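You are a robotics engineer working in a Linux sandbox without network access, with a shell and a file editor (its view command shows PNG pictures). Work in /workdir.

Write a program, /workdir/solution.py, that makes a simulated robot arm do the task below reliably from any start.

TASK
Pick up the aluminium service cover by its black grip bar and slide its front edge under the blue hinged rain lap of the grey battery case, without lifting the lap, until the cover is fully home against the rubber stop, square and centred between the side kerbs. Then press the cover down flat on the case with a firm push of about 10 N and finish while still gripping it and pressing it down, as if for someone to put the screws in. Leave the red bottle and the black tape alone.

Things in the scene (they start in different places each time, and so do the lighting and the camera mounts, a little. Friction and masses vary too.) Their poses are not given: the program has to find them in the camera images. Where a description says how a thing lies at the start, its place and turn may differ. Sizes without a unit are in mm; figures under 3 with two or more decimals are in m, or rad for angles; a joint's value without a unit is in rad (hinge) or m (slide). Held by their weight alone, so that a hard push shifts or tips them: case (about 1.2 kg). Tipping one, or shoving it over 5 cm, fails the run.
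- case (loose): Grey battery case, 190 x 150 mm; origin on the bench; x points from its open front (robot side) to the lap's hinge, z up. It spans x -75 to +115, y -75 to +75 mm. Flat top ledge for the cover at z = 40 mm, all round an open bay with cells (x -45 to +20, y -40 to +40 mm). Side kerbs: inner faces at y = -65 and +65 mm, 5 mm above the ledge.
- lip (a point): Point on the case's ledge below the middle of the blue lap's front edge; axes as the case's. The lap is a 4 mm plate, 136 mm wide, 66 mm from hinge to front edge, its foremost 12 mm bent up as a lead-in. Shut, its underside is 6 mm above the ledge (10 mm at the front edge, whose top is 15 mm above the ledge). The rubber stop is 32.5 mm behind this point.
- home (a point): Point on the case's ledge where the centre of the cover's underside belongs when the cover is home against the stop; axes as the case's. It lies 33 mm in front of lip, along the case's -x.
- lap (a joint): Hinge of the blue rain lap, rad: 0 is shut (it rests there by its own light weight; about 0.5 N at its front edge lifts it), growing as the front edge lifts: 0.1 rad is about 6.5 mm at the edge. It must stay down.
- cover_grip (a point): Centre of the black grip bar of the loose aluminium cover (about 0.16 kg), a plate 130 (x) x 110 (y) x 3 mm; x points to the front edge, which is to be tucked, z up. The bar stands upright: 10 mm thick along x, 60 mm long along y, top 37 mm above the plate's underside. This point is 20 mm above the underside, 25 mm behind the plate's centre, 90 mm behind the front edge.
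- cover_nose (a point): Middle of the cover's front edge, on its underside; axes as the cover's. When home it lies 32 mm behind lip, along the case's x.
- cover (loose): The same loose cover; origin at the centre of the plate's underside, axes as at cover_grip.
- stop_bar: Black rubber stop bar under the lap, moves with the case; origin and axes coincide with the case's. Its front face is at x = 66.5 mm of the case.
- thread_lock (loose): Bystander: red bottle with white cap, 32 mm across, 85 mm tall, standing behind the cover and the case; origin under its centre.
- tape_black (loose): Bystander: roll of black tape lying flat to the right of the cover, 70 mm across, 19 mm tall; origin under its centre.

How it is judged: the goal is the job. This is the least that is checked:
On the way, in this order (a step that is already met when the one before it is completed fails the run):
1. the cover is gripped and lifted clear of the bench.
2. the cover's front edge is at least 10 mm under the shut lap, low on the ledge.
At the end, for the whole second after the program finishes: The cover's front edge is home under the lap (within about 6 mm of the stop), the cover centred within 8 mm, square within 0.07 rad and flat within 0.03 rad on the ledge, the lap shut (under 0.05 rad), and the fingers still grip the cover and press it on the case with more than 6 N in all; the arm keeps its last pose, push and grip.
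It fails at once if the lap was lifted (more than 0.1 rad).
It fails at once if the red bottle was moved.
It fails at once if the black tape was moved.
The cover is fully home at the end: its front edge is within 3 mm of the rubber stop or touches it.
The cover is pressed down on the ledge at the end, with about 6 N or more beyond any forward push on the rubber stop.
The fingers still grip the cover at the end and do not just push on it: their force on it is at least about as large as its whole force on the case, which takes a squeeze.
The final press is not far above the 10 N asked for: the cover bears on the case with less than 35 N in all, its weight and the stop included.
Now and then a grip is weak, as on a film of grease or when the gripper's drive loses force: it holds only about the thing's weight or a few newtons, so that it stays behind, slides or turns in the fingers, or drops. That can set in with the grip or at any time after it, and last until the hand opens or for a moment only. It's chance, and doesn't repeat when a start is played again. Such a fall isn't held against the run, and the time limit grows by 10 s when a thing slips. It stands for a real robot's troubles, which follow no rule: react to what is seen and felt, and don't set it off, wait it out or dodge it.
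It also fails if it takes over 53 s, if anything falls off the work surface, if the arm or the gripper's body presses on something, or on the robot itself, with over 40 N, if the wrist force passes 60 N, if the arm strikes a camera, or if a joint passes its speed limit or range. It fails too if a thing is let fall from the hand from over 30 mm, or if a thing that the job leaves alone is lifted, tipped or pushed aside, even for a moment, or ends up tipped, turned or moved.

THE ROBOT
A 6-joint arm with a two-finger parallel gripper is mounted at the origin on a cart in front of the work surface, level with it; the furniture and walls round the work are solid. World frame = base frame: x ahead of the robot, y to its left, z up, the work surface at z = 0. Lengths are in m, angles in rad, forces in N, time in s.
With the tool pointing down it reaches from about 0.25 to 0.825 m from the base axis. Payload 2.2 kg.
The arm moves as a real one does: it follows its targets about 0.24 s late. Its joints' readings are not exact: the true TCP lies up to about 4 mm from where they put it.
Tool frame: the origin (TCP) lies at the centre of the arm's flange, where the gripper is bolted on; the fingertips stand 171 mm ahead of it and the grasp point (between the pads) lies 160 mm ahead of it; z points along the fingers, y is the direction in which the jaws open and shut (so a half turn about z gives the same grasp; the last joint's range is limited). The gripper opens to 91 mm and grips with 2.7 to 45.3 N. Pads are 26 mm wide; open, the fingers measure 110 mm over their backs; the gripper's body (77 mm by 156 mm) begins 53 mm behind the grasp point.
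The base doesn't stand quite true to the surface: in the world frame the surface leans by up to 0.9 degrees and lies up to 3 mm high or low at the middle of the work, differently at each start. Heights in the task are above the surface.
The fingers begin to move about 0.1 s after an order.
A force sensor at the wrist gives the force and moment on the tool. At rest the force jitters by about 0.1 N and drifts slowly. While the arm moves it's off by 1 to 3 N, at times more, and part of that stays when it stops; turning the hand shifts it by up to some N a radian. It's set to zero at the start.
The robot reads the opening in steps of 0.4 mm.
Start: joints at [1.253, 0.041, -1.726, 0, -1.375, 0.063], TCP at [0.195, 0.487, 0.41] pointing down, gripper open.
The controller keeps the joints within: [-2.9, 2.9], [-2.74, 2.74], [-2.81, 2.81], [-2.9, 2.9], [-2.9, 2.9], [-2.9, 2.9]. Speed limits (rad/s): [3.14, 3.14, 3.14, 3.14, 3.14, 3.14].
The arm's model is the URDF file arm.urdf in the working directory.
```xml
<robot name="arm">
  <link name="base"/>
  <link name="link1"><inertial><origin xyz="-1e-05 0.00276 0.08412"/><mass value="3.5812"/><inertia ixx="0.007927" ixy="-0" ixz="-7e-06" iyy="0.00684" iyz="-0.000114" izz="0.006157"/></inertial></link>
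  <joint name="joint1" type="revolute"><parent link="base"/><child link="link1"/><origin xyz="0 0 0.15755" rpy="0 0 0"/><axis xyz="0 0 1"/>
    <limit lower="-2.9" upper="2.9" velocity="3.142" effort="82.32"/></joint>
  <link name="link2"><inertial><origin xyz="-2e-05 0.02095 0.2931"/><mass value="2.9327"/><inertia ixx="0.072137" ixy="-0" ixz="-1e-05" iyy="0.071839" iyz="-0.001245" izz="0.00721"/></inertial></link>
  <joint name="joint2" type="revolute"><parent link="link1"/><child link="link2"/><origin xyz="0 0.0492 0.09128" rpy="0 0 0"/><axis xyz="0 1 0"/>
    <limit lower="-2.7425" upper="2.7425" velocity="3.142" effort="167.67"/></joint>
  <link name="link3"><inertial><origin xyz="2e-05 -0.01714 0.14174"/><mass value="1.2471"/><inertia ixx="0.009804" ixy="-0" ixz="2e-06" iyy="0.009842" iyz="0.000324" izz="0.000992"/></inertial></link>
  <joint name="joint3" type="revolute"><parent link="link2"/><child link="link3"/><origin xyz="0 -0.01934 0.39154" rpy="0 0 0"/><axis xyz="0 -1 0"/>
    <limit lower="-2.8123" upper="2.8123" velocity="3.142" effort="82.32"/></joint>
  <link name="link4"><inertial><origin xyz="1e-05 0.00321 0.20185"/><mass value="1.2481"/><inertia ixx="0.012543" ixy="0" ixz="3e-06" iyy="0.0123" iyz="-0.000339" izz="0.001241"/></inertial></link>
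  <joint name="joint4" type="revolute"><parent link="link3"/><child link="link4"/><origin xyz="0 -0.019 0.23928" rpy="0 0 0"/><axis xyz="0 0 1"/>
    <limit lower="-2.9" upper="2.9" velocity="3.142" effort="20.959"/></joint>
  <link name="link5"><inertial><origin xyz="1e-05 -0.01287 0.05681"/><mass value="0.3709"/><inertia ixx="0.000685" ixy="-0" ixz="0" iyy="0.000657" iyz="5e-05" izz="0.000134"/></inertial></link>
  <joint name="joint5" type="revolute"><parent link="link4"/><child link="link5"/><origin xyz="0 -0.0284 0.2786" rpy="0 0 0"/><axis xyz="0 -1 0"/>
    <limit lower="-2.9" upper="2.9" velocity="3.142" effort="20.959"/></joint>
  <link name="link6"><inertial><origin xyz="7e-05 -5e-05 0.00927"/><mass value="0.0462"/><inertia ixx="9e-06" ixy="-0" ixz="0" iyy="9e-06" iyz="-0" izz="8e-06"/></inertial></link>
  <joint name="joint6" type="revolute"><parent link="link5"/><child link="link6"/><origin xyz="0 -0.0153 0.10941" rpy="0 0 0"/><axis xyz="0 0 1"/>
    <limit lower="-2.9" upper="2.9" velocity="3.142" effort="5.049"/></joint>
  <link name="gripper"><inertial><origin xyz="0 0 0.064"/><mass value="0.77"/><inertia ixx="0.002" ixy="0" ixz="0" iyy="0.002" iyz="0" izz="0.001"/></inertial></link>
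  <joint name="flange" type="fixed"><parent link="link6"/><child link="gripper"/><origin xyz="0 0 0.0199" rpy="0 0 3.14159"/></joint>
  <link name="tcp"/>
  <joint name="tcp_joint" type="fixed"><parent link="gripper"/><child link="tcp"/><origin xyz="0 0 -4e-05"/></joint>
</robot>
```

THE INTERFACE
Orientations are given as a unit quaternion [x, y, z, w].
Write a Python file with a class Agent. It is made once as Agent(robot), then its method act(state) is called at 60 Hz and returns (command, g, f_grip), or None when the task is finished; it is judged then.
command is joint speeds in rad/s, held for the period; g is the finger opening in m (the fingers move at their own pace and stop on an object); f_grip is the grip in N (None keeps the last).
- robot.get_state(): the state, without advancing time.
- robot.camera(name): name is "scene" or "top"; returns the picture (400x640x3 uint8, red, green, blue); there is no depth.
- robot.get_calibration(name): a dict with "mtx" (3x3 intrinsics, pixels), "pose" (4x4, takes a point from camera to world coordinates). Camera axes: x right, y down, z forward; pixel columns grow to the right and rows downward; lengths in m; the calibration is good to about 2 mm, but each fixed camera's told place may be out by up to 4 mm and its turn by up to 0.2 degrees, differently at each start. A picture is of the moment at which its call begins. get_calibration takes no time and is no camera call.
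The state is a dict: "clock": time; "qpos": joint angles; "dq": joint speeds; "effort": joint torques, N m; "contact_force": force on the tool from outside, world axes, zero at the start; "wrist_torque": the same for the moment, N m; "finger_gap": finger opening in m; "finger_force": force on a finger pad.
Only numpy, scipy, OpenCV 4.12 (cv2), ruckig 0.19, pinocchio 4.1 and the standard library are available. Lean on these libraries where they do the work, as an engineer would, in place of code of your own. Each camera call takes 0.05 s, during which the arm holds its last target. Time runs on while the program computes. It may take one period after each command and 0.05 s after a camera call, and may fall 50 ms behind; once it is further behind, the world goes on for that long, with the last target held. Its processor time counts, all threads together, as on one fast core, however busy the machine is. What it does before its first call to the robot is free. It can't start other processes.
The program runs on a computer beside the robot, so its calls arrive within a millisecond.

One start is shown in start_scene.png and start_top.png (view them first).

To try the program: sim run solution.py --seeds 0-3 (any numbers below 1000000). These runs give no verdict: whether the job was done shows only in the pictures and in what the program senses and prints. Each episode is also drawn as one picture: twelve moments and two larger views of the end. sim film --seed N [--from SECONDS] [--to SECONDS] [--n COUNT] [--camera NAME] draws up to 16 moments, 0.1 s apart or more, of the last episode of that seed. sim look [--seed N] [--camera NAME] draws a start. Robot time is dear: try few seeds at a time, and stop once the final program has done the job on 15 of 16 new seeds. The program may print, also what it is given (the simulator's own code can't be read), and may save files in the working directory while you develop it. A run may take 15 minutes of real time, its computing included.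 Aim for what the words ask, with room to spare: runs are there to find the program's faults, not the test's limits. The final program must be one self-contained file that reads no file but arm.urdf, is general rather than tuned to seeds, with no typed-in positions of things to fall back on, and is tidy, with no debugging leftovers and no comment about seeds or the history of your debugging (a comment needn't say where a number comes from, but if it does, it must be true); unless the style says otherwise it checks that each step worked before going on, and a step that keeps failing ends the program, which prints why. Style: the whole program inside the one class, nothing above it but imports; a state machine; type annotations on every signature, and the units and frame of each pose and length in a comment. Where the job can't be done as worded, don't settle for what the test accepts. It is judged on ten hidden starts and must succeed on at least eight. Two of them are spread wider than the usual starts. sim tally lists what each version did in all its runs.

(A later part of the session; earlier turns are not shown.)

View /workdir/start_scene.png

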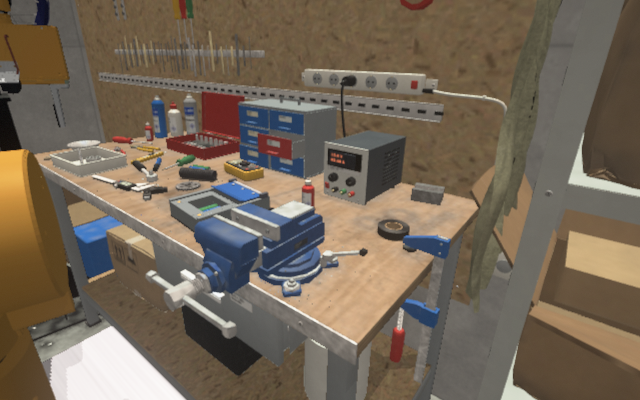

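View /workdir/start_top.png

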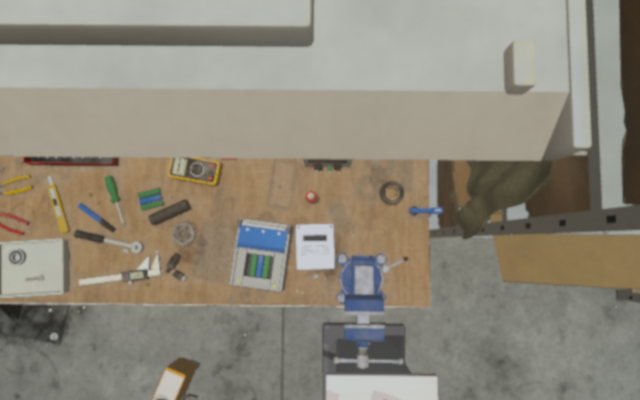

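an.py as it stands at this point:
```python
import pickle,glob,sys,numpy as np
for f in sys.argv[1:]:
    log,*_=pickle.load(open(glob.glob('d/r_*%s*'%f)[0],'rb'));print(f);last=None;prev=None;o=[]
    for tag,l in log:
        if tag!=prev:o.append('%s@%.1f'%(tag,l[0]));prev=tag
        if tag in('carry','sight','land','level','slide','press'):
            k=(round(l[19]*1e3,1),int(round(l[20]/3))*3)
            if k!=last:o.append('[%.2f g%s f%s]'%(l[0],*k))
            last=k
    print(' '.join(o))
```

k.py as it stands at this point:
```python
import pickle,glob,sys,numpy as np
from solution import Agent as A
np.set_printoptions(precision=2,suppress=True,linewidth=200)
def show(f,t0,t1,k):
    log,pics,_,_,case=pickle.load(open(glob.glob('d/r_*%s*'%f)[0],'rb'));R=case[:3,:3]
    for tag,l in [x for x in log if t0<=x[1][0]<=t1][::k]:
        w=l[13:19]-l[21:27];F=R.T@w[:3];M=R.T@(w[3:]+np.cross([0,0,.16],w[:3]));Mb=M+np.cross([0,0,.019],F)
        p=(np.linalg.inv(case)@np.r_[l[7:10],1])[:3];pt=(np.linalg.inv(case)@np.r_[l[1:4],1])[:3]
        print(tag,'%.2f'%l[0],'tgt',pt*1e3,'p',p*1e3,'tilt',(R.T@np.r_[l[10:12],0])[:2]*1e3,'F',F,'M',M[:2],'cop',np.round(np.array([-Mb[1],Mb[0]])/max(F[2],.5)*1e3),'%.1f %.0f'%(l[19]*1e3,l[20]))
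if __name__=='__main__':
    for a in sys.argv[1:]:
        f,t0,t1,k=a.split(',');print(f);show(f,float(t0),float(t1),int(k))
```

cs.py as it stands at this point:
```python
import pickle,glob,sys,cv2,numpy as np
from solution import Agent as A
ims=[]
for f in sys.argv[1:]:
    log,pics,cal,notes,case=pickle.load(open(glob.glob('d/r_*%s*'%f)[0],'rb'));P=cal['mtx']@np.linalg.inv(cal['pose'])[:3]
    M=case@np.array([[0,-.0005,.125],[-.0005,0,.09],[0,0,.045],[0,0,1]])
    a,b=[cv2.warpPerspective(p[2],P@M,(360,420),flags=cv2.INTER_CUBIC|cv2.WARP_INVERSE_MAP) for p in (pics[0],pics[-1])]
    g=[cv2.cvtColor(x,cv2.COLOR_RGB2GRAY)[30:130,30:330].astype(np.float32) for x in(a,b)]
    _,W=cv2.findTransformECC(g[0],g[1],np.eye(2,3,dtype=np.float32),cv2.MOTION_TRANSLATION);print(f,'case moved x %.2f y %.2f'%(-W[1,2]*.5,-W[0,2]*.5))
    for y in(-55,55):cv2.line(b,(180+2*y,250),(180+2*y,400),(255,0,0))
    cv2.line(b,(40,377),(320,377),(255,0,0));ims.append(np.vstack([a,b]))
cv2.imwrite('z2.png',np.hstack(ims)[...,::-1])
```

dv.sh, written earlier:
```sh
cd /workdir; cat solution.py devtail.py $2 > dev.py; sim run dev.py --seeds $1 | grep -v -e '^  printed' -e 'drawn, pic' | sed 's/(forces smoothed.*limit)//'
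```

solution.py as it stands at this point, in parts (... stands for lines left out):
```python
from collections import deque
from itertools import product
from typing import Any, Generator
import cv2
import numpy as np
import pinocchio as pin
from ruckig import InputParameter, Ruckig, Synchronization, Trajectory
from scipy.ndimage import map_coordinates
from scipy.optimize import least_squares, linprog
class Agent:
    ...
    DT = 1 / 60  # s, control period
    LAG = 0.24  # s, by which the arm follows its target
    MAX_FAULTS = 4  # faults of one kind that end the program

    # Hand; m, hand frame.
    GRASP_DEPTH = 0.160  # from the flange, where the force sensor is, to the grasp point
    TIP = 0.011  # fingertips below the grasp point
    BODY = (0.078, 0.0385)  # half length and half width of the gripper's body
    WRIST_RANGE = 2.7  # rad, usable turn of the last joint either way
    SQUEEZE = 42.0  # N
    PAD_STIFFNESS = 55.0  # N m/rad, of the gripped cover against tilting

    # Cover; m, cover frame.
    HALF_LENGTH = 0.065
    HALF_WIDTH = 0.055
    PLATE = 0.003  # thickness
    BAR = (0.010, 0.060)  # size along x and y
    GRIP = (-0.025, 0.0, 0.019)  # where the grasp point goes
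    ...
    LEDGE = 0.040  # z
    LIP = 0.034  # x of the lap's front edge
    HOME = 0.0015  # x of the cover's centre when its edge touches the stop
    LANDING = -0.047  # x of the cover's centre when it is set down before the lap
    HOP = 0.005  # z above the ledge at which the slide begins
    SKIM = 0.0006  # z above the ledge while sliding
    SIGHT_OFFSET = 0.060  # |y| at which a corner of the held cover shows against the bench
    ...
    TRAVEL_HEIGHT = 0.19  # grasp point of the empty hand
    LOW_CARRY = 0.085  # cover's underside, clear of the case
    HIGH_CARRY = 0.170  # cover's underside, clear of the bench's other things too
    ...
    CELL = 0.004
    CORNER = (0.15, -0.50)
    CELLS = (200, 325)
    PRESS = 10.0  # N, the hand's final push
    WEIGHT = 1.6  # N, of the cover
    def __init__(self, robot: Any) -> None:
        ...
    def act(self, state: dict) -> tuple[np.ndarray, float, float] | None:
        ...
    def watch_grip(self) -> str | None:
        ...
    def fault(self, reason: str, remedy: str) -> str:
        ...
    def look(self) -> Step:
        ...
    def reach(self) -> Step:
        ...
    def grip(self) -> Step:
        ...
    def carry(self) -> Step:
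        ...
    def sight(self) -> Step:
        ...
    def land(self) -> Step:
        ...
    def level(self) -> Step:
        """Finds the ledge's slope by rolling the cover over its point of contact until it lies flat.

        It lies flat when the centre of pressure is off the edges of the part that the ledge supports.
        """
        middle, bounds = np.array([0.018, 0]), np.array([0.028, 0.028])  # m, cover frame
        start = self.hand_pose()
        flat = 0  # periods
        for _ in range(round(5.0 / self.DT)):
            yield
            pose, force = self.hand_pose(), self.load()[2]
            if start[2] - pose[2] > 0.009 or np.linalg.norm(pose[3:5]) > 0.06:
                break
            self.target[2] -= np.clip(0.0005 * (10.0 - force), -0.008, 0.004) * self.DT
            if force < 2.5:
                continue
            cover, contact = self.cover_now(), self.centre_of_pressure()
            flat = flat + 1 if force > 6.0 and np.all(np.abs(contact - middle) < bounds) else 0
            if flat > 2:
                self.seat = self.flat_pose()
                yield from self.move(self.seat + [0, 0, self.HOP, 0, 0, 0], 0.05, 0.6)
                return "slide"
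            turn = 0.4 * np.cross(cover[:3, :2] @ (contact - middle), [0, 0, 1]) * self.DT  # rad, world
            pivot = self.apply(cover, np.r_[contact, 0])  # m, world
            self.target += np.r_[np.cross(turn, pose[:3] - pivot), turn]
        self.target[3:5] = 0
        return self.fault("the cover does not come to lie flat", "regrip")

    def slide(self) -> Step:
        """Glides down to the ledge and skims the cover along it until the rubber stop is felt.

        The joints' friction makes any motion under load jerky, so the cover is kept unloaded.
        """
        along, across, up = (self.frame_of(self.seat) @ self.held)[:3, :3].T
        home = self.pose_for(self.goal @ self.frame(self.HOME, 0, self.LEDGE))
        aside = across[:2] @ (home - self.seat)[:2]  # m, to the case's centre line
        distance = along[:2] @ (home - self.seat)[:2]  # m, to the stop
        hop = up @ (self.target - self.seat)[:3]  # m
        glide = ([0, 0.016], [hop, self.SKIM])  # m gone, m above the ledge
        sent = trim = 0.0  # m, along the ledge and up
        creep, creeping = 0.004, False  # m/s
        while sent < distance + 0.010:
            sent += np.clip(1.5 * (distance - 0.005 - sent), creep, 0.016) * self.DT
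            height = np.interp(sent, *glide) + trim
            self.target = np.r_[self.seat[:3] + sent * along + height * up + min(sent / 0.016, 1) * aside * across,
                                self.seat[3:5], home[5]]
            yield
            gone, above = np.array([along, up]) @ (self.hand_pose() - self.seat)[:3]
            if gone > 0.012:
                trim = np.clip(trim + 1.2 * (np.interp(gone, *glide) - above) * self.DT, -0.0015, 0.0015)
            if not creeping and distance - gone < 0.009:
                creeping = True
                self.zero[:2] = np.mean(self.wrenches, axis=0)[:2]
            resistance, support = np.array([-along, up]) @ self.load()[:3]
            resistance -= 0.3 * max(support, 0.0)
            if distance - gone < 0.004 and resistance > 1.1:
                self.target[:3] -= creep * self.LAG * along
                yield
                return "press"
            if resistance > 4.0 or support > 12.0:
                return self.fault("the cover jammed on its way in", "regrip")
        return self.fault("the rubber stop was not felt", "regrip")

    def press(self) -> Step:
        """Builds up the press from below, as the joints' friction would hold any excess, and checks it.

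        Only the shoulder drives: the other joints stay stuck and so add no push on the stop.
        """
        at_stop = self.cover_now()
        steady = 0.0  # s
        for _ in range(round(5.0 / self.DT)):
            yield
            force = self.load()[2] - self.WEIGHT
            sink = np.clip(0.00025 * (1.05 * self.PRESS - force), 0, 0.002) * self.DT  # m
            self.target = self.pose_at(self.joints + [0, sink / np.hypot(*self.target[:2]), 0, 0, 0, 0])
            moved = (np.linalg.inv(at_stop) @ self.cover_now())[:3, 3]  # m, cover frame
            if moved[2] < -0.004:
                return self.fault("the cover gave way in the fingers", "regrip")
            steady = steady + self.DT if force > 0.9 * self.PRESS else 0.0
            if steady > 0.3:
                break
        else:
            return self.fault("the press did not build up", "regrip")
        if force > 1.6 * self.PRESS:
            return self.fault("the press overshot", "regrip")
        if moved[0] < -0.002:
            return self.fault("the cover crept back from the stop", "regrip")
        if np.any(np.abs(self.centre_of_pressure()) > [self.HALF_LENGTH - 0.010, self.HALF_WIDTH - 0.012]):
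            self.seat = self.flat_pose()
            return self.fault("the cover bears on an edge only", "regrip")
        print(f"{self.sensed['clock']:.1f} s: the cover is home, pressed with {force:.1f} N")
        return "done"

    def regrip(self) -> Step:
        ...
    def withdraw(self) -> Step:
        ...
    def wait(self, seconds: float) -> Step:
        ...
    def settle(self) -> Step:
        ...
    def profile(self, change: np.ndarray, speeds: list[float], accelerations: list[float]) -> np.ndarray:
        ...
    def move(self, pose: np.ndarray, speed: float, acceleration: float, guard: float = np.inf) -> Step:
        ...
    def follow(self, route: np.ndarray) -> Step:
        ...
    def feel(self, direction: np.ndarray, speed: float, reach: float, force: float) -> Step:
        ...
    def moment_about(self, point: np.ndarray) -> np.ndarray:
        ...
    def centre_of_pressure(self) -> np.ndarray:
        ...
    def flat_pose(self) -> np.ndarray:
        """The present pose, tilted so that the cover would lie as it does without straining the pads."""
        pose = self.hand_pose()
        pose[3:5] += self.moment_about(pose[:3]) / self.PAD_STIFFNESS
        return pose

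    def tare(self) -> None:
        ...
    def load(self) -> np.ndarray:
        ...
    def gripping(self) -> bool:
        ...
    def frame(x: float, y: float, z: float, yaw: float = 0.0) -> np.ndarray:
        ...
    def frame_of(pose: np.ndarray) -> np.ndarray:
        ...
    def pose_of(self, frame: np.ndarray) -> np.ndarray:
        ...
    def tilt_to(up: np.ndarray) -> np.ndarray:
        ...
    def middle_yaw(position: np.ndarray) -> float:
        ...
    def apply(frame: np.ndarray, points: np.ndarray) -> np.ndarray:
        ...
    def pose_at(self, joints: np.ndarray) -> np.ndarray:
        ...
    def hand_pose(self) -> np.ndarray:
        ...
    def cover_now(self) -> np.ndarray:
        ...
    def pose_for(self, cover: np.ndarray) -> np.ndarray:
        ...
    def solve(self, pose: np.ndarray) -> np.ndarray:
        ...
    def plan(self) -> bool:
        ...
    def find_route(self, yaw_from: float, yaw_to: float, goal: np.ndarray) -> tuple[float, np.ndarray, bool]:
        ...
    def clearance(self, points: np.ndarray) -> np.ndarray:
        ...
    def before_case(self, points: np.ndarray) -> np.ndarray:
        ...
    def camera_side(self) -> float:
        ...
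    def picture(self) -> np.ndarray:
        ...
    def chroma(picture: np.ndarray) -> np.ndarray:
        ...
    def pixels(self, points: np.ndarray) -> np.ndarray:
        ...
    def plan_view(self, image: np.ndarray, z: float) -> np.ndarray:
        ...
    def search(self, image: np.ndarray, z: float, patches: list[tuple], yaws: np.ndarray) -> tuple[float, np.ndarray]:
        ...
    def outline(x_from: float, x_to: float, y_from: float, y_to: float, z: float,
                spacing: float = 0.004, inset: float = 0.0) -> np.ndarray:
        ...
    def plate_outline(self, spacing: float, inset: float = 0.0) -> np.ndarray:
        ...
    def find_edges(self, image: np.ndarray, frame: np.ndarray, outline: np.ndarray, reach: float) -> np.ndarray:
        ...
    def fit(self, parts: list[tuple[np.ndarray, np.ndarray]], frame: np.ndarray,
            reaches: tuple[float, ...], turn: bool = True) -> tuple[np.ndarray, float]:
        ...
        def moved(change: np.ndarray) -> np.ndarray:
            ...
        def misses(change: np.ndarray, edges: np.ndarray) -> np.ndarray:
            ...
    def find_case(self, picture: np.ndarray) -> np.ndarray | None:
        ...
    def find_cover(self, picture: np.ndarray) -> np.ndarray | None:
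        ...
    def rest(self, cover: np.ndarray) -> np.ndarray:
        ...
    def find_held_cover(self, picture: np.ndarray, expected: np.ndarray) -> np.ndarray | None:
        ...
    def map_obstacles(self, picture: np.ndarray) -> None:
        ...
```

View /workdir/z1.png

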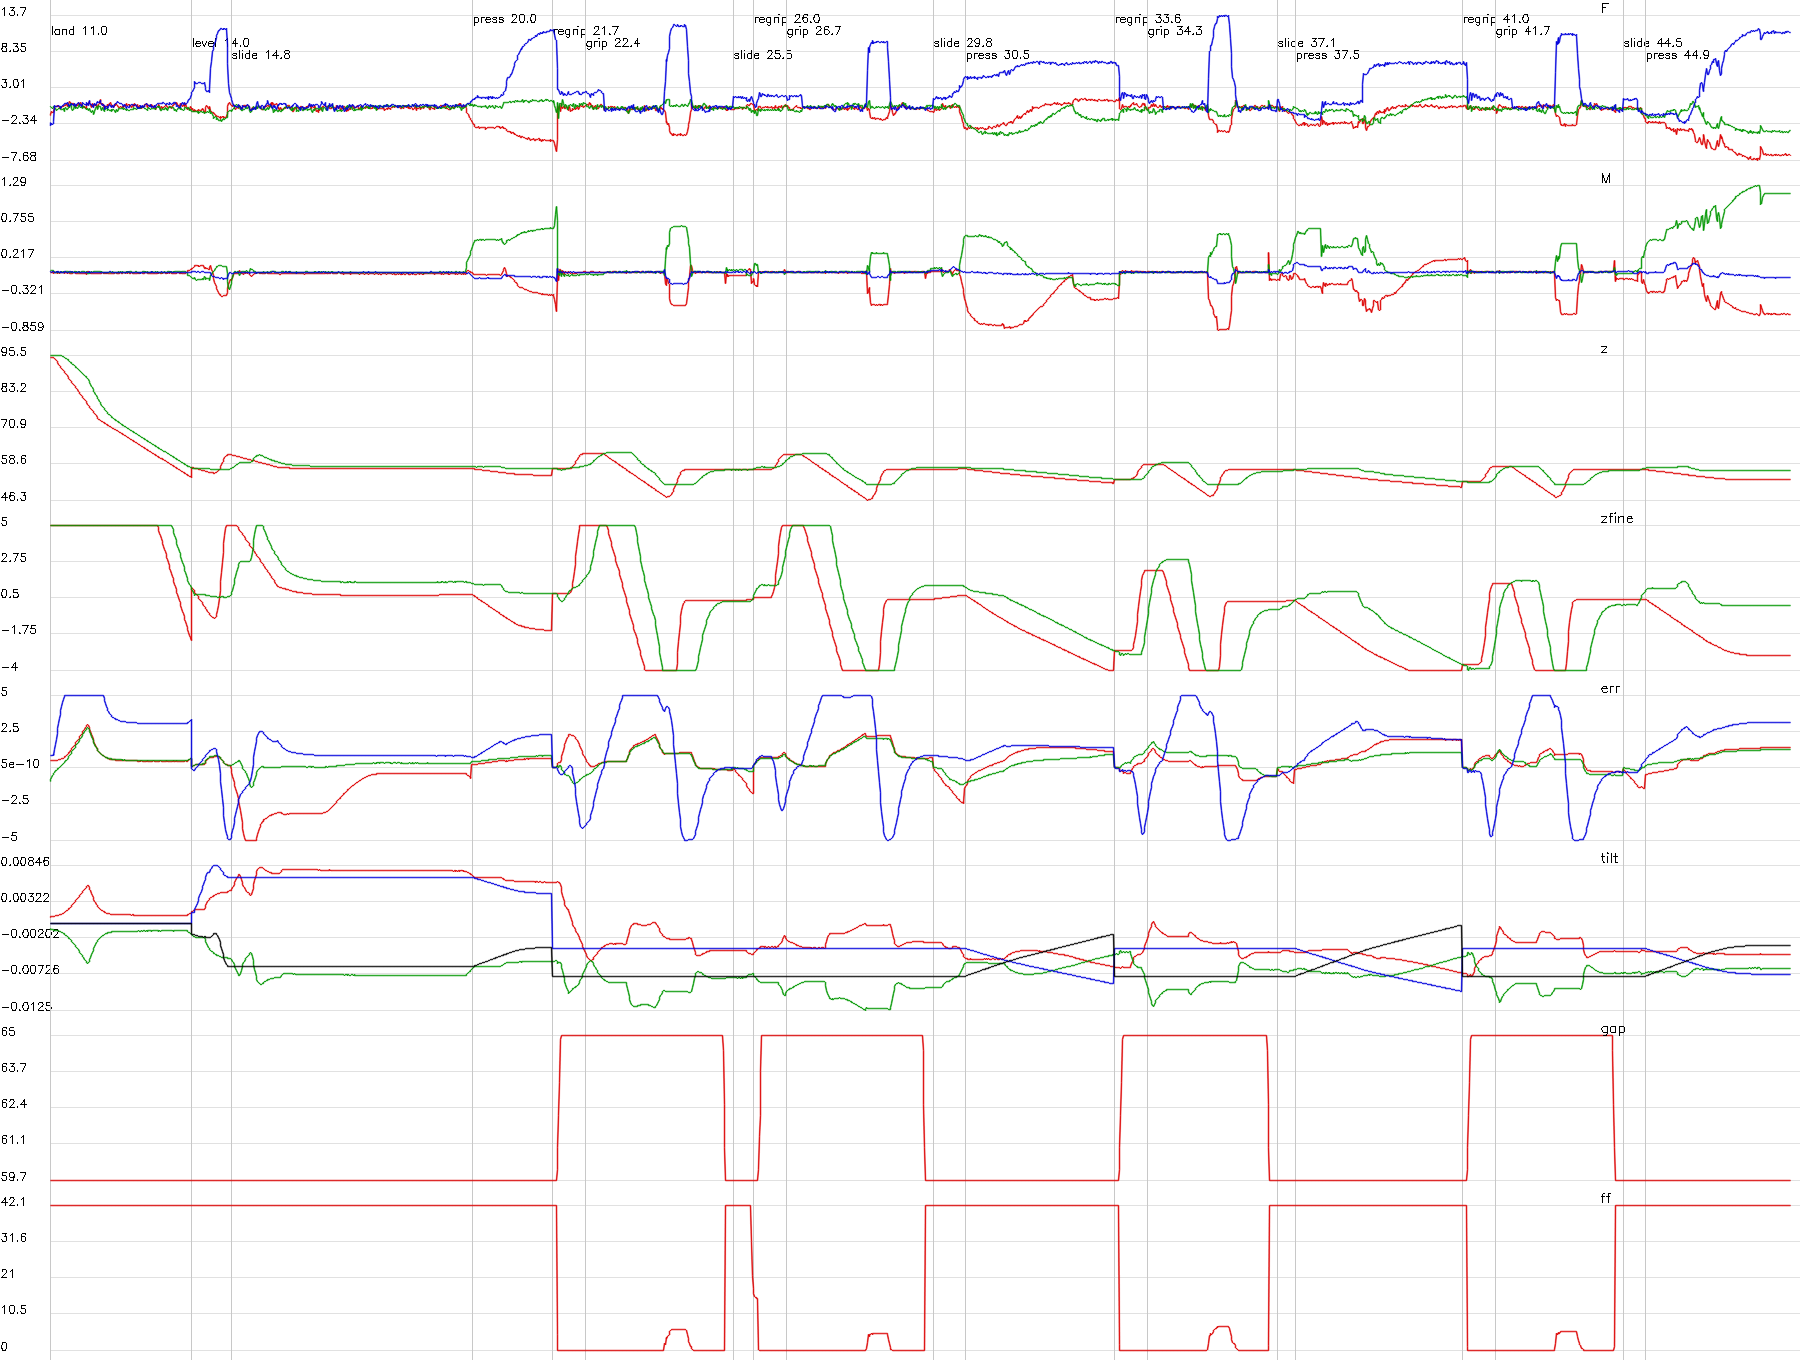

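```bash
cd /workdir; python3 - <<'E'
exec(open('ed.py').read())
rep("    PAD_STIFFNESS = 55.0  # N m/rad, of the gripped cover against tilting\n","")
rep("    GRIP = (","    # N m/rad, of the gripped cover about the hand's x and y, for each size of the bar between the pads\n    PAD_STIFFNESS = {BAR[0]: (55.0, 55.0), BAR[1]: (55.0, 250.0)}\n    GRIP = (")
rep("        pose[3:5] += self.moment_about(pose[:3]) / self.PAD_STIFFNESS\n","        axes = self.frame_of(pose)[:2, :2]\n        pose[3:5] += axes @ (self.moment_about(pose[:3]) @ axes / self.PAD_STIFFNESS[self.width])\n")
between('        Only the shoulder drives','            moved = (np','''        The shoulder drives. The elbow, still wound up from the slide, is eased off:
        it would otherwise give way under the load and thrust the cover at the stop.
        """
        at_stop = self.cover_now()
        steady = 0.0  # s
        for period in range(round(5.0 / self.DT)):
            yield
            force = self.load()[2] - self.WEIGHT
            sink = np.clip(0.00025 * (1.05 * self.PRESS - force), 0, 0.002)  # m/s
            shoulder = sink / np.hypot(*self.target[:2])  # rad/s
            elbow = -0.008 if period * self.DT < 0.55 else 0.0  # rad/s
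            self.target = self.pose_at(self.joints + np.array([0, shoulder, elbow, 0, 0, 0]) * self.DT)
''')
between("        if np.any(np.abs(self.centre_of_pressure())","            self.seat = self.flat_pose()\n            return self.fault(\"the cover bears",'''        on_edge = np.any(np.abs(self.centre_of_pressure()) > [self.HALF_LENGTH - 0.010, self.HALF_WIDTH - 0.012])
        if on_edge and self.frame_of(self.seat)[:3, 2] @ (self.hand_pose() - self.seat)[:3] > 0.0005:
''')
rep("creep, creeping = 0.004, False","creep, creeping = 0.0035, False")
rep("resistance > 1.1","resistance > 1.0")
save()
E
bash dv.sh 46,87,98,6
```

```text
seed 46: ran (28.95 s, 0.75 s of it while the program computed)
  peaks : {'wrist_N': 18.09, 'joint_speed': 0.43}
    1799215367930.pkl
    sight [ 2.3 -1.2] bench 3.5 w 0.06 h 0.17
    23.6 s: the cover is home, pressed with 10.6 N
    END t=23.6 Fz 12.4..12.7 f [-4.8 -0.5 12.6] cop [-16.   9.] tilt [1.5 3.2] fk [1.6 0.2] ff 42
    TRUTH gap 1.1 y -3.0 yaw 0.021 share 1.00 caseshift [-0. -0.]
seed 87: ran (29.12 s, 0.78 s of it while the program computed)
  peaks : {'wrist_N': 13.97, 'joint_speed': 0.54}
    1799215367311.pkl
    sight [ 2.4 -3.9] bench 0.6 w 0.06 h 0.085
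    23.7 s: the cover is home, pressed with 11.6 N
    END t=23.7 Fz 13.0..13.3 f [-2.5  1.1 13.2] cop [-12.   5.] tilt [ 3.9 -7. ] fk [2.3 0.3] ff 42
    TRUTH gap -0.2 y -0.3 yaw 0.008 share 1.00 caseshift [ 0. -0.]
seed 98: ran (29.69 s, 0.78 s of it while the program computed)
  peaks : {'wrist_N': 17.11, 'joint_speed': 0.7}
    1799215367287.pkl
    sight [-1.9 -1.9] bench 3.3 w 0.06 h 0.085
    23.7 s: the cover is home, pressed with 11.5 N
    END t=23.8 Fz 13.1..13.3 f [-3.3  2.3 13.3] cop [-8.  9.] tilt [  0.3 -12.1] fk [0.7 0.3] ff 42
    TRUTH gap 0.3 y -0.3 yaw -0.017 share 0.98 caseshift [-0.  0.]
seed 6: ran (27.81 s, 0.72 s of it while the program computed)
  peaks : {'wrist_N': 16.25, 'joint_speed': 0.58}
    1799215369332.pkl
    sight [-1.9 -0.1] bench 5.0 w 0.01 h 0.085
    22.5 s: the cover is home, pressed with 11.0 N
    END t=22.5 Fz 12.4..12.7 f [ 1.   0.9 12.5] cop [-28.  21.] tilt [1.9 1.6] fk [0.7 0. ] ff 42
    TRUTH gap 0.2 y -0.1 yaw -0.018 share 1.00 caseshift [-0. -0.]
4 run
```

```bash
cd /workdir; python3 an.py 367930 367311 367287 369332; python3 k.py 367930,22,24,8 367311,21,23.9,10 367287,21.5,24,10 369332,20,22.6,8| cut -c1-170; python3 cs.py 367930 367311 367287 369332
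```

View /workdir/z2.png

```text
367930
look@0.0 reach@0.8 grip@4.1 carry@7.1 [7.12 g59.7 f42] sight@10.0 land@10.4 level@15.5 slide@17.1 press@22.4 post@24.6
367311
look@0.0 reach@0.9 grip@3.9 carry@7.2 [7.17 g59.7 f42] sight@9.4 land@9.9 level@14.0 slide@15.9 press@21.3 post@24.7
367287
look@0.0 reach@0.9 grip@4.3 carry@7.4 [7.39 g59.7 f42] sight@11.1 land@11.6 level@15.4 slide@16.7 press@21.6 post@24.8
369332
look@0.0 reach@0.8 grip@4.2 carry@7.2 [7.16 g9.8 f42] sight@9.9 land@10.4 level@14.1 slide@15.5 press@20.6 post@23.5
367930
slide 22.00 tgt [-26.39   1.22  59.72] p [-26.45   1.29  60.48] tilt [2.47 0.91] F [-0.08  0.02  0.37] M [-0.01 -0.01] cop [ 29. -17.] 59.7 42
slide 22.13 tgt [-25.92   1.22  59.72] p [-25.99   1.29  60.48] tilt [2.48 0.9 ] F [ 0.09  0.06 -0.22] M [-0.02  0.02] cop [-46. -36.] 59.7 42
slide 22.27 tgt [-25.45   1.23  59.71] p [-25.65   1.27  60.45] tilt [2.34 1.26] F [-0.63  0.19  0.27] M [0.03 0.03] cop [-32.  46.] 59.7 42
press 22.40 tgt [-26.22   1.15  59.54] p [-25.58   1.28  60.33] tilt [2.06 2.16] F [-2.49  0.6   1.03] M [0.07 0.  ] cop [44. 60.] 59.7 42
press 22.53 tgt [-26.89   0.88  58.81] p [-25.58   1.28  60.3 ] tilt [2.02 2.26] F [-2.59  0.47  1.12] M [0.1 0. ] cop [42. 81.] 59.7 42
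press 22.67 tgt [-27.56   0.6   58.09] p [-25.59   1.35  60.3 ] tilt [2.32 2.32] F [-1.71 -0.1   0.95] M [ 0.   -0.03] cop [69.  4.] 59.7 42
press 22.80 tgt [-28.22   0.32  57.37] p [-25.6    1.35  60.28] tilt [2.31 2.34] F [-1.8  -0.3   1.04] M [ 0.04 -0.05] cop [79. 41.] 59.7 42
press 22.93 tgt [-28.82   0.07  56.7 ] p [-25.62   1.35  60.16] tilt [2.21 2.59] F [-2.15 -0.05  3.81] M [ 0.08 -0.03] cop [20. 21.] 59.7 42
press 23.07 tgt [-28.9    0.04  56.49] p [-25.61   1.35  60.15] tilt [2.15 2.7 ] F [-3.51 -0.48  8.22] M [ 0.13 -0.04] cop [13. 16.] 59.7 42
press 23.20 tgt [-28.94   0.03  56.38] p [-25.62   1.34  60.13] tilt [2.11 2.78] F [-4.13 -0.38 10.18] M [ 0.1  -0.03] cop [10. 11.] 59.7 42
press 23.33 tgt [-28.96   0.02  56.33] p [-25.62   1.35  60.13] tilt [2.08 2.82] F [-4.43 -0.6  11.47] M [ 0.13 -0.02] cop [ 9. 12.] 59.7 42
press 23.47 tgt [-28.96   0.02  56.32] p [-25.62   1.35  60.13] tilt [2.09 2.83] F [-4.77 -0.61 12.12] M [ 0.12 -0.04] cop [11. 11.] 59.7 42
press 23.60 tgt [-28.96   0.02  56.32] p [-25.62   1.34  60.13] tilt [2.08 2.84] F [-4.56 -0.36 12.55] M [ 0.08 -0.  ] cop [7. 7.] 59.7 42
press 23.73 tgt [-28.96   0.02  56.32] p [-25.61   1.34  60.13] tilt [2.08 2.84] F [-4.75 -0.58 12.61] M [ 0.12 -0.02] cop [ 9. 10.] 59.7 42
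press 23.87 tgt [-28.96   0.02  56.32] p [-25.61   1.35  60.13] tilt [2.08 2.83] F [-4.75 -0.55 12.58] M [ 0.11 -0.02] cop [ 9. 10.] 59.7 42
press 24.00 tgt [-28.96   0.02  56.32] p [-25.63   1.34  60.12] tilt [2.07 2.86] F [-4.68 -0.64 12.56] M [ 0.13 -0.01] cop [ 8. 11.] 59.7 42
367311
slide 21.01 tgt [-25.75   3.9   56.85] p [-25.95   4.17  57.65] tilt [ 4.26 -9.21] F [ 0.19 -0.25  0.21] M [0.02 0.03] cop [-69.  54.] 59.7 42
slide 21.18 tgt [-25.17   3.9   56.85] p [-25.37   4.18  57.67] tilt [ 4.27 -9.23] F [ 0.03 -0.41  0.33] M [0.05 0.01] cop [-22. 109.] 59.7 42
press 21.34 tgt [-25.54   3.9   56.85] p [-25.17   4.21  57.59] tilt [ 3.84 -8.45] F [-1.72  0.17  0.97] M [0.01 0.03] cop [6. 7.] 59.7 42
press 21.51 tgt [-26.24   3.44  55.92] p [-25.17   4.2   57.53] tilt [ 3.64 -8.13] F [-2.35  0.06  1.05] M [-0.02  0.02] cop [ 20. -18.] 59.7 42
press 21.68 tgt [-26.95   2.98  54.99] p [-25.18   4.21  57.53] tilt [ 3.64 -8.12] F [-2.45  0.21  1.27] M [-0.04  0.01] cop [ 32. -36.] 59.7 42
press 21.84 tgt [-27.65   2.52  54.06] p [-25.18   4.2   57.51] tilt [ 3.63 -8.1 ] F [-2.3  -0.07  0.97] M [0.   0.03] cop [13.  6.] 59.7 42
press 22.01 tgt [-27.93   2.34  53.55] p [-25.24   4.16  57.11] tilt [ 3.32 -7.65] F [-1.8   0.49  1.5 ] M [ 0.   -0.05] cop [55. -4.] 59.7 42
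press 22.18 tgt [-28.02   2.28  53.21] p [-25.28   4.14  56.93] tilt [ 3.15 -7.39] F [-2.49  0.4   4.  ] M [ 0.07 -0.1 ] cop [38. 15.] 59.7 42
press 22.34 tgt [-28.09   2.23  52.93] p [-25.28   4.14  56.91] tilt [ 3.15 -7.49] F [-1.54  1.47  9.34] M [ 0.08 -0.15] cop [20.  5.] 59.7 42
press 22.51 tgt [-28.13   2.21  52.81] p [-25.28   4.13  56.91] tilt [ 3.15 -7.48] F [-1.48  1.37  9.34] M [ 0.1  -0.14] cop [18.  8.] 59.7 42
press 22.68 tgt [-28.16   2.19  52.7 ] p [-25.28   4.14  56.9 ] tilt [ 3.15 -7.48] F [-1.66  1.28  9.48] M [ 0.11 -0.17] cop [22.  9.] 59.7 42
press 22.84 tgt [-28.19   2.17  52.59] p [-25.29   4.14  56.91] tilt [ 3.15 -7.48] F [-1.33  1.49  9.29] M [ 0.07 -0.12] cop [16.  5.] 59.7 42
press 23.01 tgt [-28.22   2.15  52.48] p [-25.28   4.14  56.92] tilt [ 3.16 -7.48] F [-1.36  1.44  9.58] M [ 0.09 -0.13] cop [16.  6.] 59.7 42
press 23.18 tgt [-28.25   2.13  52.37] p [-25.29   4.14  56.91] tilt [ 3.15 -7.47] F [-1.64  1.38  9.54] M [ 0.09 -0.17] cop [21.  7.] 59.7 42
press 23.34 tgt [-28.28   2.11  52.26] p [-25.28   4.15  56.91] tilt [ 3.11 -7.44] F [-2.14  1.18 11.95] M [ 0.08 -0.13] cop [14.  5.] 59.7 42
press 23.51 tgt [-28.28   2.11  52.25] p [-25.29   4.14  56.89] tilt [ 3.08 -7.39] F [-2.55  1.08 13.12] M [ 0.08 -0.14] cop [15.  5.] 59.7 42
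press 23.68 tgt [-28.28   2.11  52.25] p [-25.28   4.14  56.9 ] tilt [ 3.09 -7.41] F [-2.54  1.16 13.22] M [ 0.07 -0.15] cop [15.  3.] 59.7 42
press 23.84 tgt [-28.28   2.11  52.25] p [-25.28   4.14  56.9 ] tilt [ 3.08 -7.39] F [-2.57  0.99 13.15] M [ 0.09 -0.15] cop [15.  6.] 59.7 42
367287
slide 21.51 tgt [-22.31   1.92  62.08] p [-22.55   2.3   62.87] tilt [  1.52 -13.69] F [-0.48 -0.11 -0.05] M [ 0.   -0.07] cop [168.   8.] 59.7 42
press 21.68 tgt [-23.16   1.68  61.71] p [-22.45   2.3   62.79] tilt [  1.   -13.02] F [-2.27  0.45  0.77] M [-0.04 -0.03] cop [ 91. -63.] 59.7 42
press 21.84 tgt [-23.77   1.08  60.78] p [-22.46   2.29  62.77] tilt [  0.98 -12.99] F [-1.95  0.16  0.78] M [0.   0.03] cop [13. -3.] 59.7 42
press 22.01 tgt [-24.38   0.48  59.86] p [-22.46   2.3   62.78] tilt [  0.99 -13.01] F [-2.3   0.26  0.91] M [-0.02 -0.03] cop [ 82. -24.] 59.7 42
press 22.18 tgt [-24.94  -0.07  58.99] p [-22.51   2.28  62.58] tilt [  0.78 -12.77] F [-2.74  0.86  1.16] M [-0.03 -0.11] cop [141. -41.] 59.7 42
press 22.34 tgt [-25.02  -0.15  58.66] p [-22.59   2.25  62.2 ] tilt [  0.39 -12.33] F [-3.19  1.59  2.56] M [ 0.06 -0.22] cop [109.  13.] 59.7 42
press 22.51 tgt [-25.1   -0.23  58.33] p [-22.62   2.24  62.02] tilt [  0.18 -12.11] F [-3.46  1.72  5.11] M [ 0.12 -0.19] cop [50. 18.] 59.7 42
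press 22.68 tgt [-25.16  -0.28  58.11] p [-22.62   2.23  62.  ] tilt [  0.21 -12.2 ] F [-2.6   3.04  9.15] M [ 0.13 -0.23] cop [30.  8.] 59.7 42
press 22.84 tgt [-25.19  -0.31  57.98] p [-22.62   2.23  61.99] tilt [  0.2 -12.2] F [-2.46  2.98  9.18] M [ 0.14 -0.2 ] cop [27. 10.] 59.7 42
press 23.01 tgt [-25.22  -0.34  57.86] p [-22.62   2.23  61.99] tilt [  0.21 -12.2 ] F [-2.27  2.94  9.  ] M [ 0.14 -0.17] cop [24. 10.] 59.7 42
press 23.18 tgt [-25.25  -0.37  57.74] p [-22.63   2.23  61.99] tilt [  0.2  -12.18] F [-2.45  3.03  9.16] M [ 0.14 -0.2 ] cop [27.  9.] 59.7 42
press 23.34 tgt [-25.28  -0.4   57.61] p [-22.62   2.23  62.  ] tilt [  0.22 -12.2 ] F [-2.5   3.01  9.22] M [ 0.14 -0.21] cop [28.  9.] 59.7 42
press 23.51 tgt [-25.29  -0.41  57.54] p [-22.62   2.23  61.98] tilt [  0.11 -12.12] F [-3.48  2.05 13.17] M [ 0.2  -0.19] cop [20. 12.] 59.7 42
press 23.68 tgt [-25.29  -0.41  57.54] p [-22.62   2.23  61.99] tilt [  0.11 -12.11] F [-3.52  2.33 13.02] M [ 0.16 -0.19] cop [20.  9.] 59.7 42
press 23.84 tgt [-25.29  -0.41  57.54] p [-22.62   2.23  61.98] tilt [  0.11 -12.11] F [-3.37  2.26 13.09] M [ 0.16 -0.17] cop [18.  9.] 59.7 42
369332
slide 20.01 tgt [-23.53   0.12  65.54] p [-23.75   0.38  66.35] tilt [ 3.23 -0.67] F [0.02 0.16 0.09] M [-0.03  0.  ] cop [-10. -59.] 9.8 42
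slide 20.14 tgt [-23.06   0.12  65.54] p [-23.28   0.38  66.35] tilt [ 3.22 -0.69] F [0.17 0.4  0.1 ] M [-0.06  0.03] cop [ -70. -125.] 9.8 42
slide 20.27 tgt [-22.59   0.12  65.54] p [-22.8    0.37  66.35] tilt [ 3.23 -0.69] F [-0.31  0.34 -0.12] M [-0.06 -0.06] cop [ 125. -124.] 9.8 42
slide 20.41 tgt [-22.13   0.12  65.54] p [-22.34   0.39  66.36] tilt [ 3.24 -0.7 ] F [ 0.05  0.22 -0.25] M [-0.03  0.01] cop [-28. -77.] 9.8 42
slide 20.54 tgt [-21.66   0.12  65.54] p [-22.13   0.33  66.31] tilt [ 2.92 -0.04] F [-1.56 -0.12  0.87] M [ 0.01 -0.06] cop [98. 12.] 9.8 42
press 20.68 tgt [-22.94  -0.11  64.98] p [-22.08   0.29  66.24] tilt [2.65 0.48] F [-2.24 -0.1   0.93] M [ 0.01 -0.06] cop [110.  11.] 9.8 42
press 20.81 tgt [-23.53  -0.42  64.24] p [-22.08   0.31  66.25] tilt [2.68 0.46] F [-2.08 -0.15  1.07] M [ 0.01 -0.01] cop [50.  8.] 9.8 42
press 20.94 tgt [-24.11  -0.73  63.49] p [-22.08   0.3   66.24] tilt [2.66 0.46] F [-2.12 -0.09  0.99] M [ 0.01 -0.03] cop [68.  8.] 9.8 42
press 21.07 tgt [-24.7   -1.04  62.75] p [-22.09   0.3   66.24] tilt [2.65 0.48] F [-2.   -0.19  0.79] M [ 0.02 -0.01] cop [56. 35.] 9.8 42
press 21.21 tgt [-24.97  -1.18  62.3 ] p [-22.14   0.26  65.84] tilt [2.38 0.93] F [-0.66  0.34 -0.17] M [-0.02 -0.02] cop [ 60. -55.] 9.8 42
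press 21.34 tgt [-25.04  -1.22  62.04] p [-22.18   0.21  65.54] tilt [2.14 1.36] F [-0.31 -0.24  1.98] M [ 0.06 -0.01] cop [ 8. 32.] 9.8 42
press 21.48 tgt [-25.12  -1.26  61.77] p [-22.18   0.21  65.54] tilt [2.15 1.34] F [-0.24 -0.25  2.02] M [0.06 0.  ] cop [ 2. 34.] 9.8 42
press 21.61 tgt [-25.19  -1.3   61.52] p [-22.32   0.13  65.42] tilt [2.11 1.4 ] F [1.56 0.62 6.54] M [ 0.3  -0.01] cop [-3. 44.] 9.8 42
press 21.74 tgt [-25.23  -1.32  61.37] p [-22.34   0.12  65.42] tilt [2.09 1.37] F [1.99 1.24 8.73] M [ 0.28 -0.04] cop [ 0. 29.] 9.8 42
press 21.88 tgt [-25.26  -1.33  61.25] p [-22.34   0.13  65.41] tilt [2.1  1.37] F [2.18 1.23 8.72] M [ 0.27 -0.  ] cop [-4. 29.] 9.8 42
press 22.01 tgt [-25.29  -1.35  61.14] p [-22.34   0.13  65.42] tilt [2.11 1.36] F [2.12 1.15 8.65] M [ 0.29 -0.01] cop [-4. 31.] 9.8 42
press 22.14 tgt [-25.32  -1.37  61.03] p [-22.35   0.12  65.4 ] tilt [2.03 1.48] F [ 1.02  0.93 12.05] M [0.27 0.  ] cop [-2. 21.] 9.8 42
press 22.27 tgt [-25.33  -1.37  61.02] p [-22.35   0.13  65.4 ] tilt [2.03 1.48] F [ 0.82  0.9  12.55] M [ 0.27 -0.02] cop [ 0. 20.] 9.8 42
press 22.41 tgt [-25.33  -1.37  61.02] p [-22.34   0.12  65.4 ] tilt [2.03 1.48] F [ 1.13  0.86 12.64] M [0.27 0.04] cop [-5. 20.] 9.8 42
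press 22.54 tgt [-25.33  -1.37  61.02] p [-22.35   0.13  65.39] tilt [2.03 1.49] F [ 0.93  0.9  12.62] M [0.27 0.01] cop [-2. 20.] 9.8 42
367930 case moved x 0.00 y -0.01
367311 case moved x 0.00 y -0.01
367287 case moved x 0.00 y 0.01
369332 case moved x 0.01 y -0.01
```

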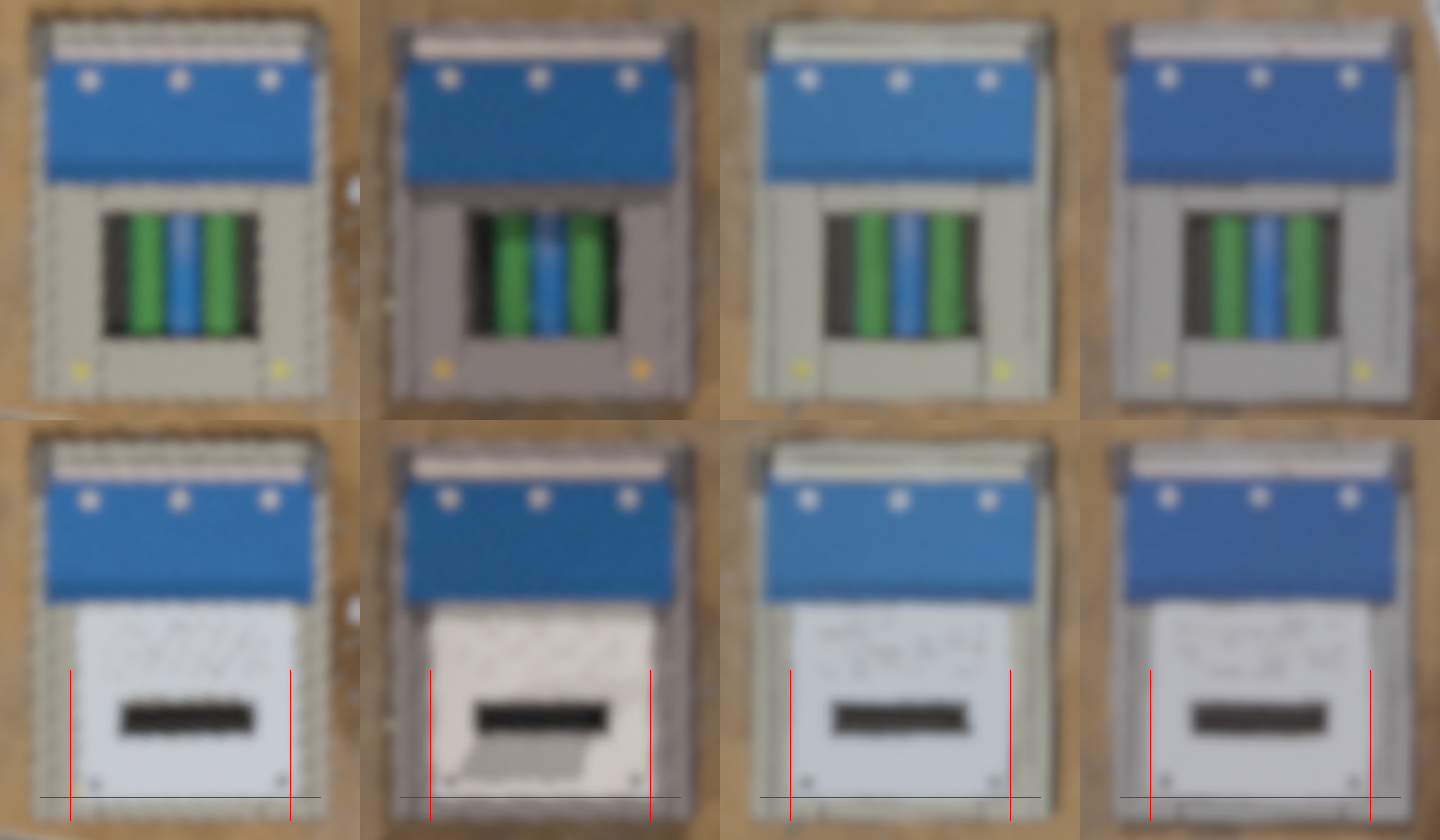

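```bash
cd /workdir; cat > t4.py <<'E'
import pickle,glob,sys,cv2,numpy as np
from solution import Agent
for f in sorted(glob.glob('d/r_*'))[4:]:
    log,pics,cal,notes,case=pickle.load(open(f,'rb'))
    if pics[-1][0]!='post':continue
    class Rb:
        def get_state(s):return {'qpos':np.array([1.253,0.041,-1.726,0,-1.375,0.063]),'finger_gap':.09,'clock':0}
        def get_calibration(s,n):return cal
    a=Agent(Rb());lin=lambda im:((im.astype(np.float32)+4)/259)**2.2
    a.case=a.find_case(lin(pics[0][2]));case=a.case
    o=a.plate_outline(.002,.008);o=o[o[:,0]<.028]
    c,sh=a.fit([(np.ascontiguousarray(lin(pics[-1][2])[...,2]),o)],case@a.frame(a.HOME,0,.04),(2,1.5));rel=np.linalg.inv(case)@c
    p=lin([p for p in pics if p[0]=='sight'][-1][2]);e,s=notes[-1];rim=a.plate_outline(.002,.006)
    r=[]
    for m in ((rim[:,4]<0)|((rim[:,3]>0)&(rim[:,1]<-.03)),(rim[:,4]<0)|(rim[:,3]>0),(rim[:,4]<0)|(rim[:,3]>0)|((rim[:,4]>0)&(rim[:,0]>0))):
        T,sh=a.fit([(np.ascontiguousarray(p[...,2]),rim[m])],s,(1.5,1.5));d=np.linalg.inv(e)@T;d2=np.linalg.inv(s)@T;r.append('%6.3f(%.2f, %4.1f %4.1f)'%(np.arctan2(d[1,0],d[0,0]),sh,*d2[:2,3]*1e3))
    print(f[-10:],'truth %6.3f y %4.1f |'%(np.arctan2(rel[1,0],rel[0,0]),rel[1,3]*1e3),*r)
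E
python3 t4.py
```

```text
100952.pkl truth  0.004 y  2.4 | -0.006(0.99,  0.2 -0.0) -0.004(0.97, -0.3  0.0) -0.006(0.97, -0.4 -0.1)
101048.pkl truth -0.000 y  0.1 | -0.005(0.87, -0.1  0.4)  0.003(0.73, -0.7  0.3)  0.012(0.76, -0.8  1.1)
185797.pkl truth -0.002 y  0.6 | -0.003(0.86, -0.0  0.5)  0.001(0.75, -0.7  0.5)  0.010(0.80, -0.7  1.0)
186113.pkl truth -0.002 y  2.1 | -0.006(0.99,  0.1  0.1) -0.002(0.97, -0.4  0.1) -0.007(0.96, -0.4  0.0)
188140.pkl truth -0.006 y  0.7 | -0.006(1.00,  0.7 -0.0) -0.006(1.00,  0.7 -0.0) -0.009(0.81,  0.7 -0.2)
188827.pkl truth -0.013 y -0.9 |  0.004(1.00, -0.1 -0.3)  0.007(1.00, -1.2 -0.3)  0.006(0.83, -1.2 -0.3)
256556.pkl truth  0.001 y -1.1 |  0.006(0.67, -0.3 -0.2)  0.003(0.79, -0.0 -0.1)  0.003(0.76, -0.0  0.2)
256616.pkl truth  0.022 y -3.3 |  0.032(0.49, -1.4 -1.6)  0.034(0.62, -1.4 -1.6)  0.034(0.72, -1.3 -2.5)
256640.pkl truth  0.012 y  1.0 |  0.035(0.92, -1.5 -1.2)  0.026(0.96, -0.1 -1.0)  0.022(0.97, -0.1 -0.7)
256753.pkl truth -0.002 y  1.1 | -0.009(1.00,  0.4  0.4) -0.004(1.00, -0.2  0.3)  0.003(0.98, -0.2  0.7)
275494.pkl truth  0.001 y  0.4 |  0.018(0.64, -0.8 -0.7)  0.011(0.78, -0.1 -0.5)  0.012(0.83, -0.1  0.0)
367287.pkl truth -0.016 y -0.3 |  0.018(0.64, -0.8 -0.7)  0.012(0.78, -0.1 -0.4)  0.013(0.83, -0.1  0.0)
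367311.pkl truth  0.006 y -0.5 |  0.008(0.67, -0.4 -0.3)  0.005(0.79, -0.1 -0.2)  0.003(0.76, -0.1  0.1)
367930.pkl truth  0.020 y -3.0 |  0.025(0.49, -0.9 -1.2)  0.033(0.62, -1.2 -1.5)  0.036(0.72, -1.2 -2.5)
369332.pkl truth -0.018 y -0.1 |  0.010(0.93, -0.3 -0.5)  0.014(0.72, -0.1 -0.7)  0.015(0.61, -0.1 -0.5)
```

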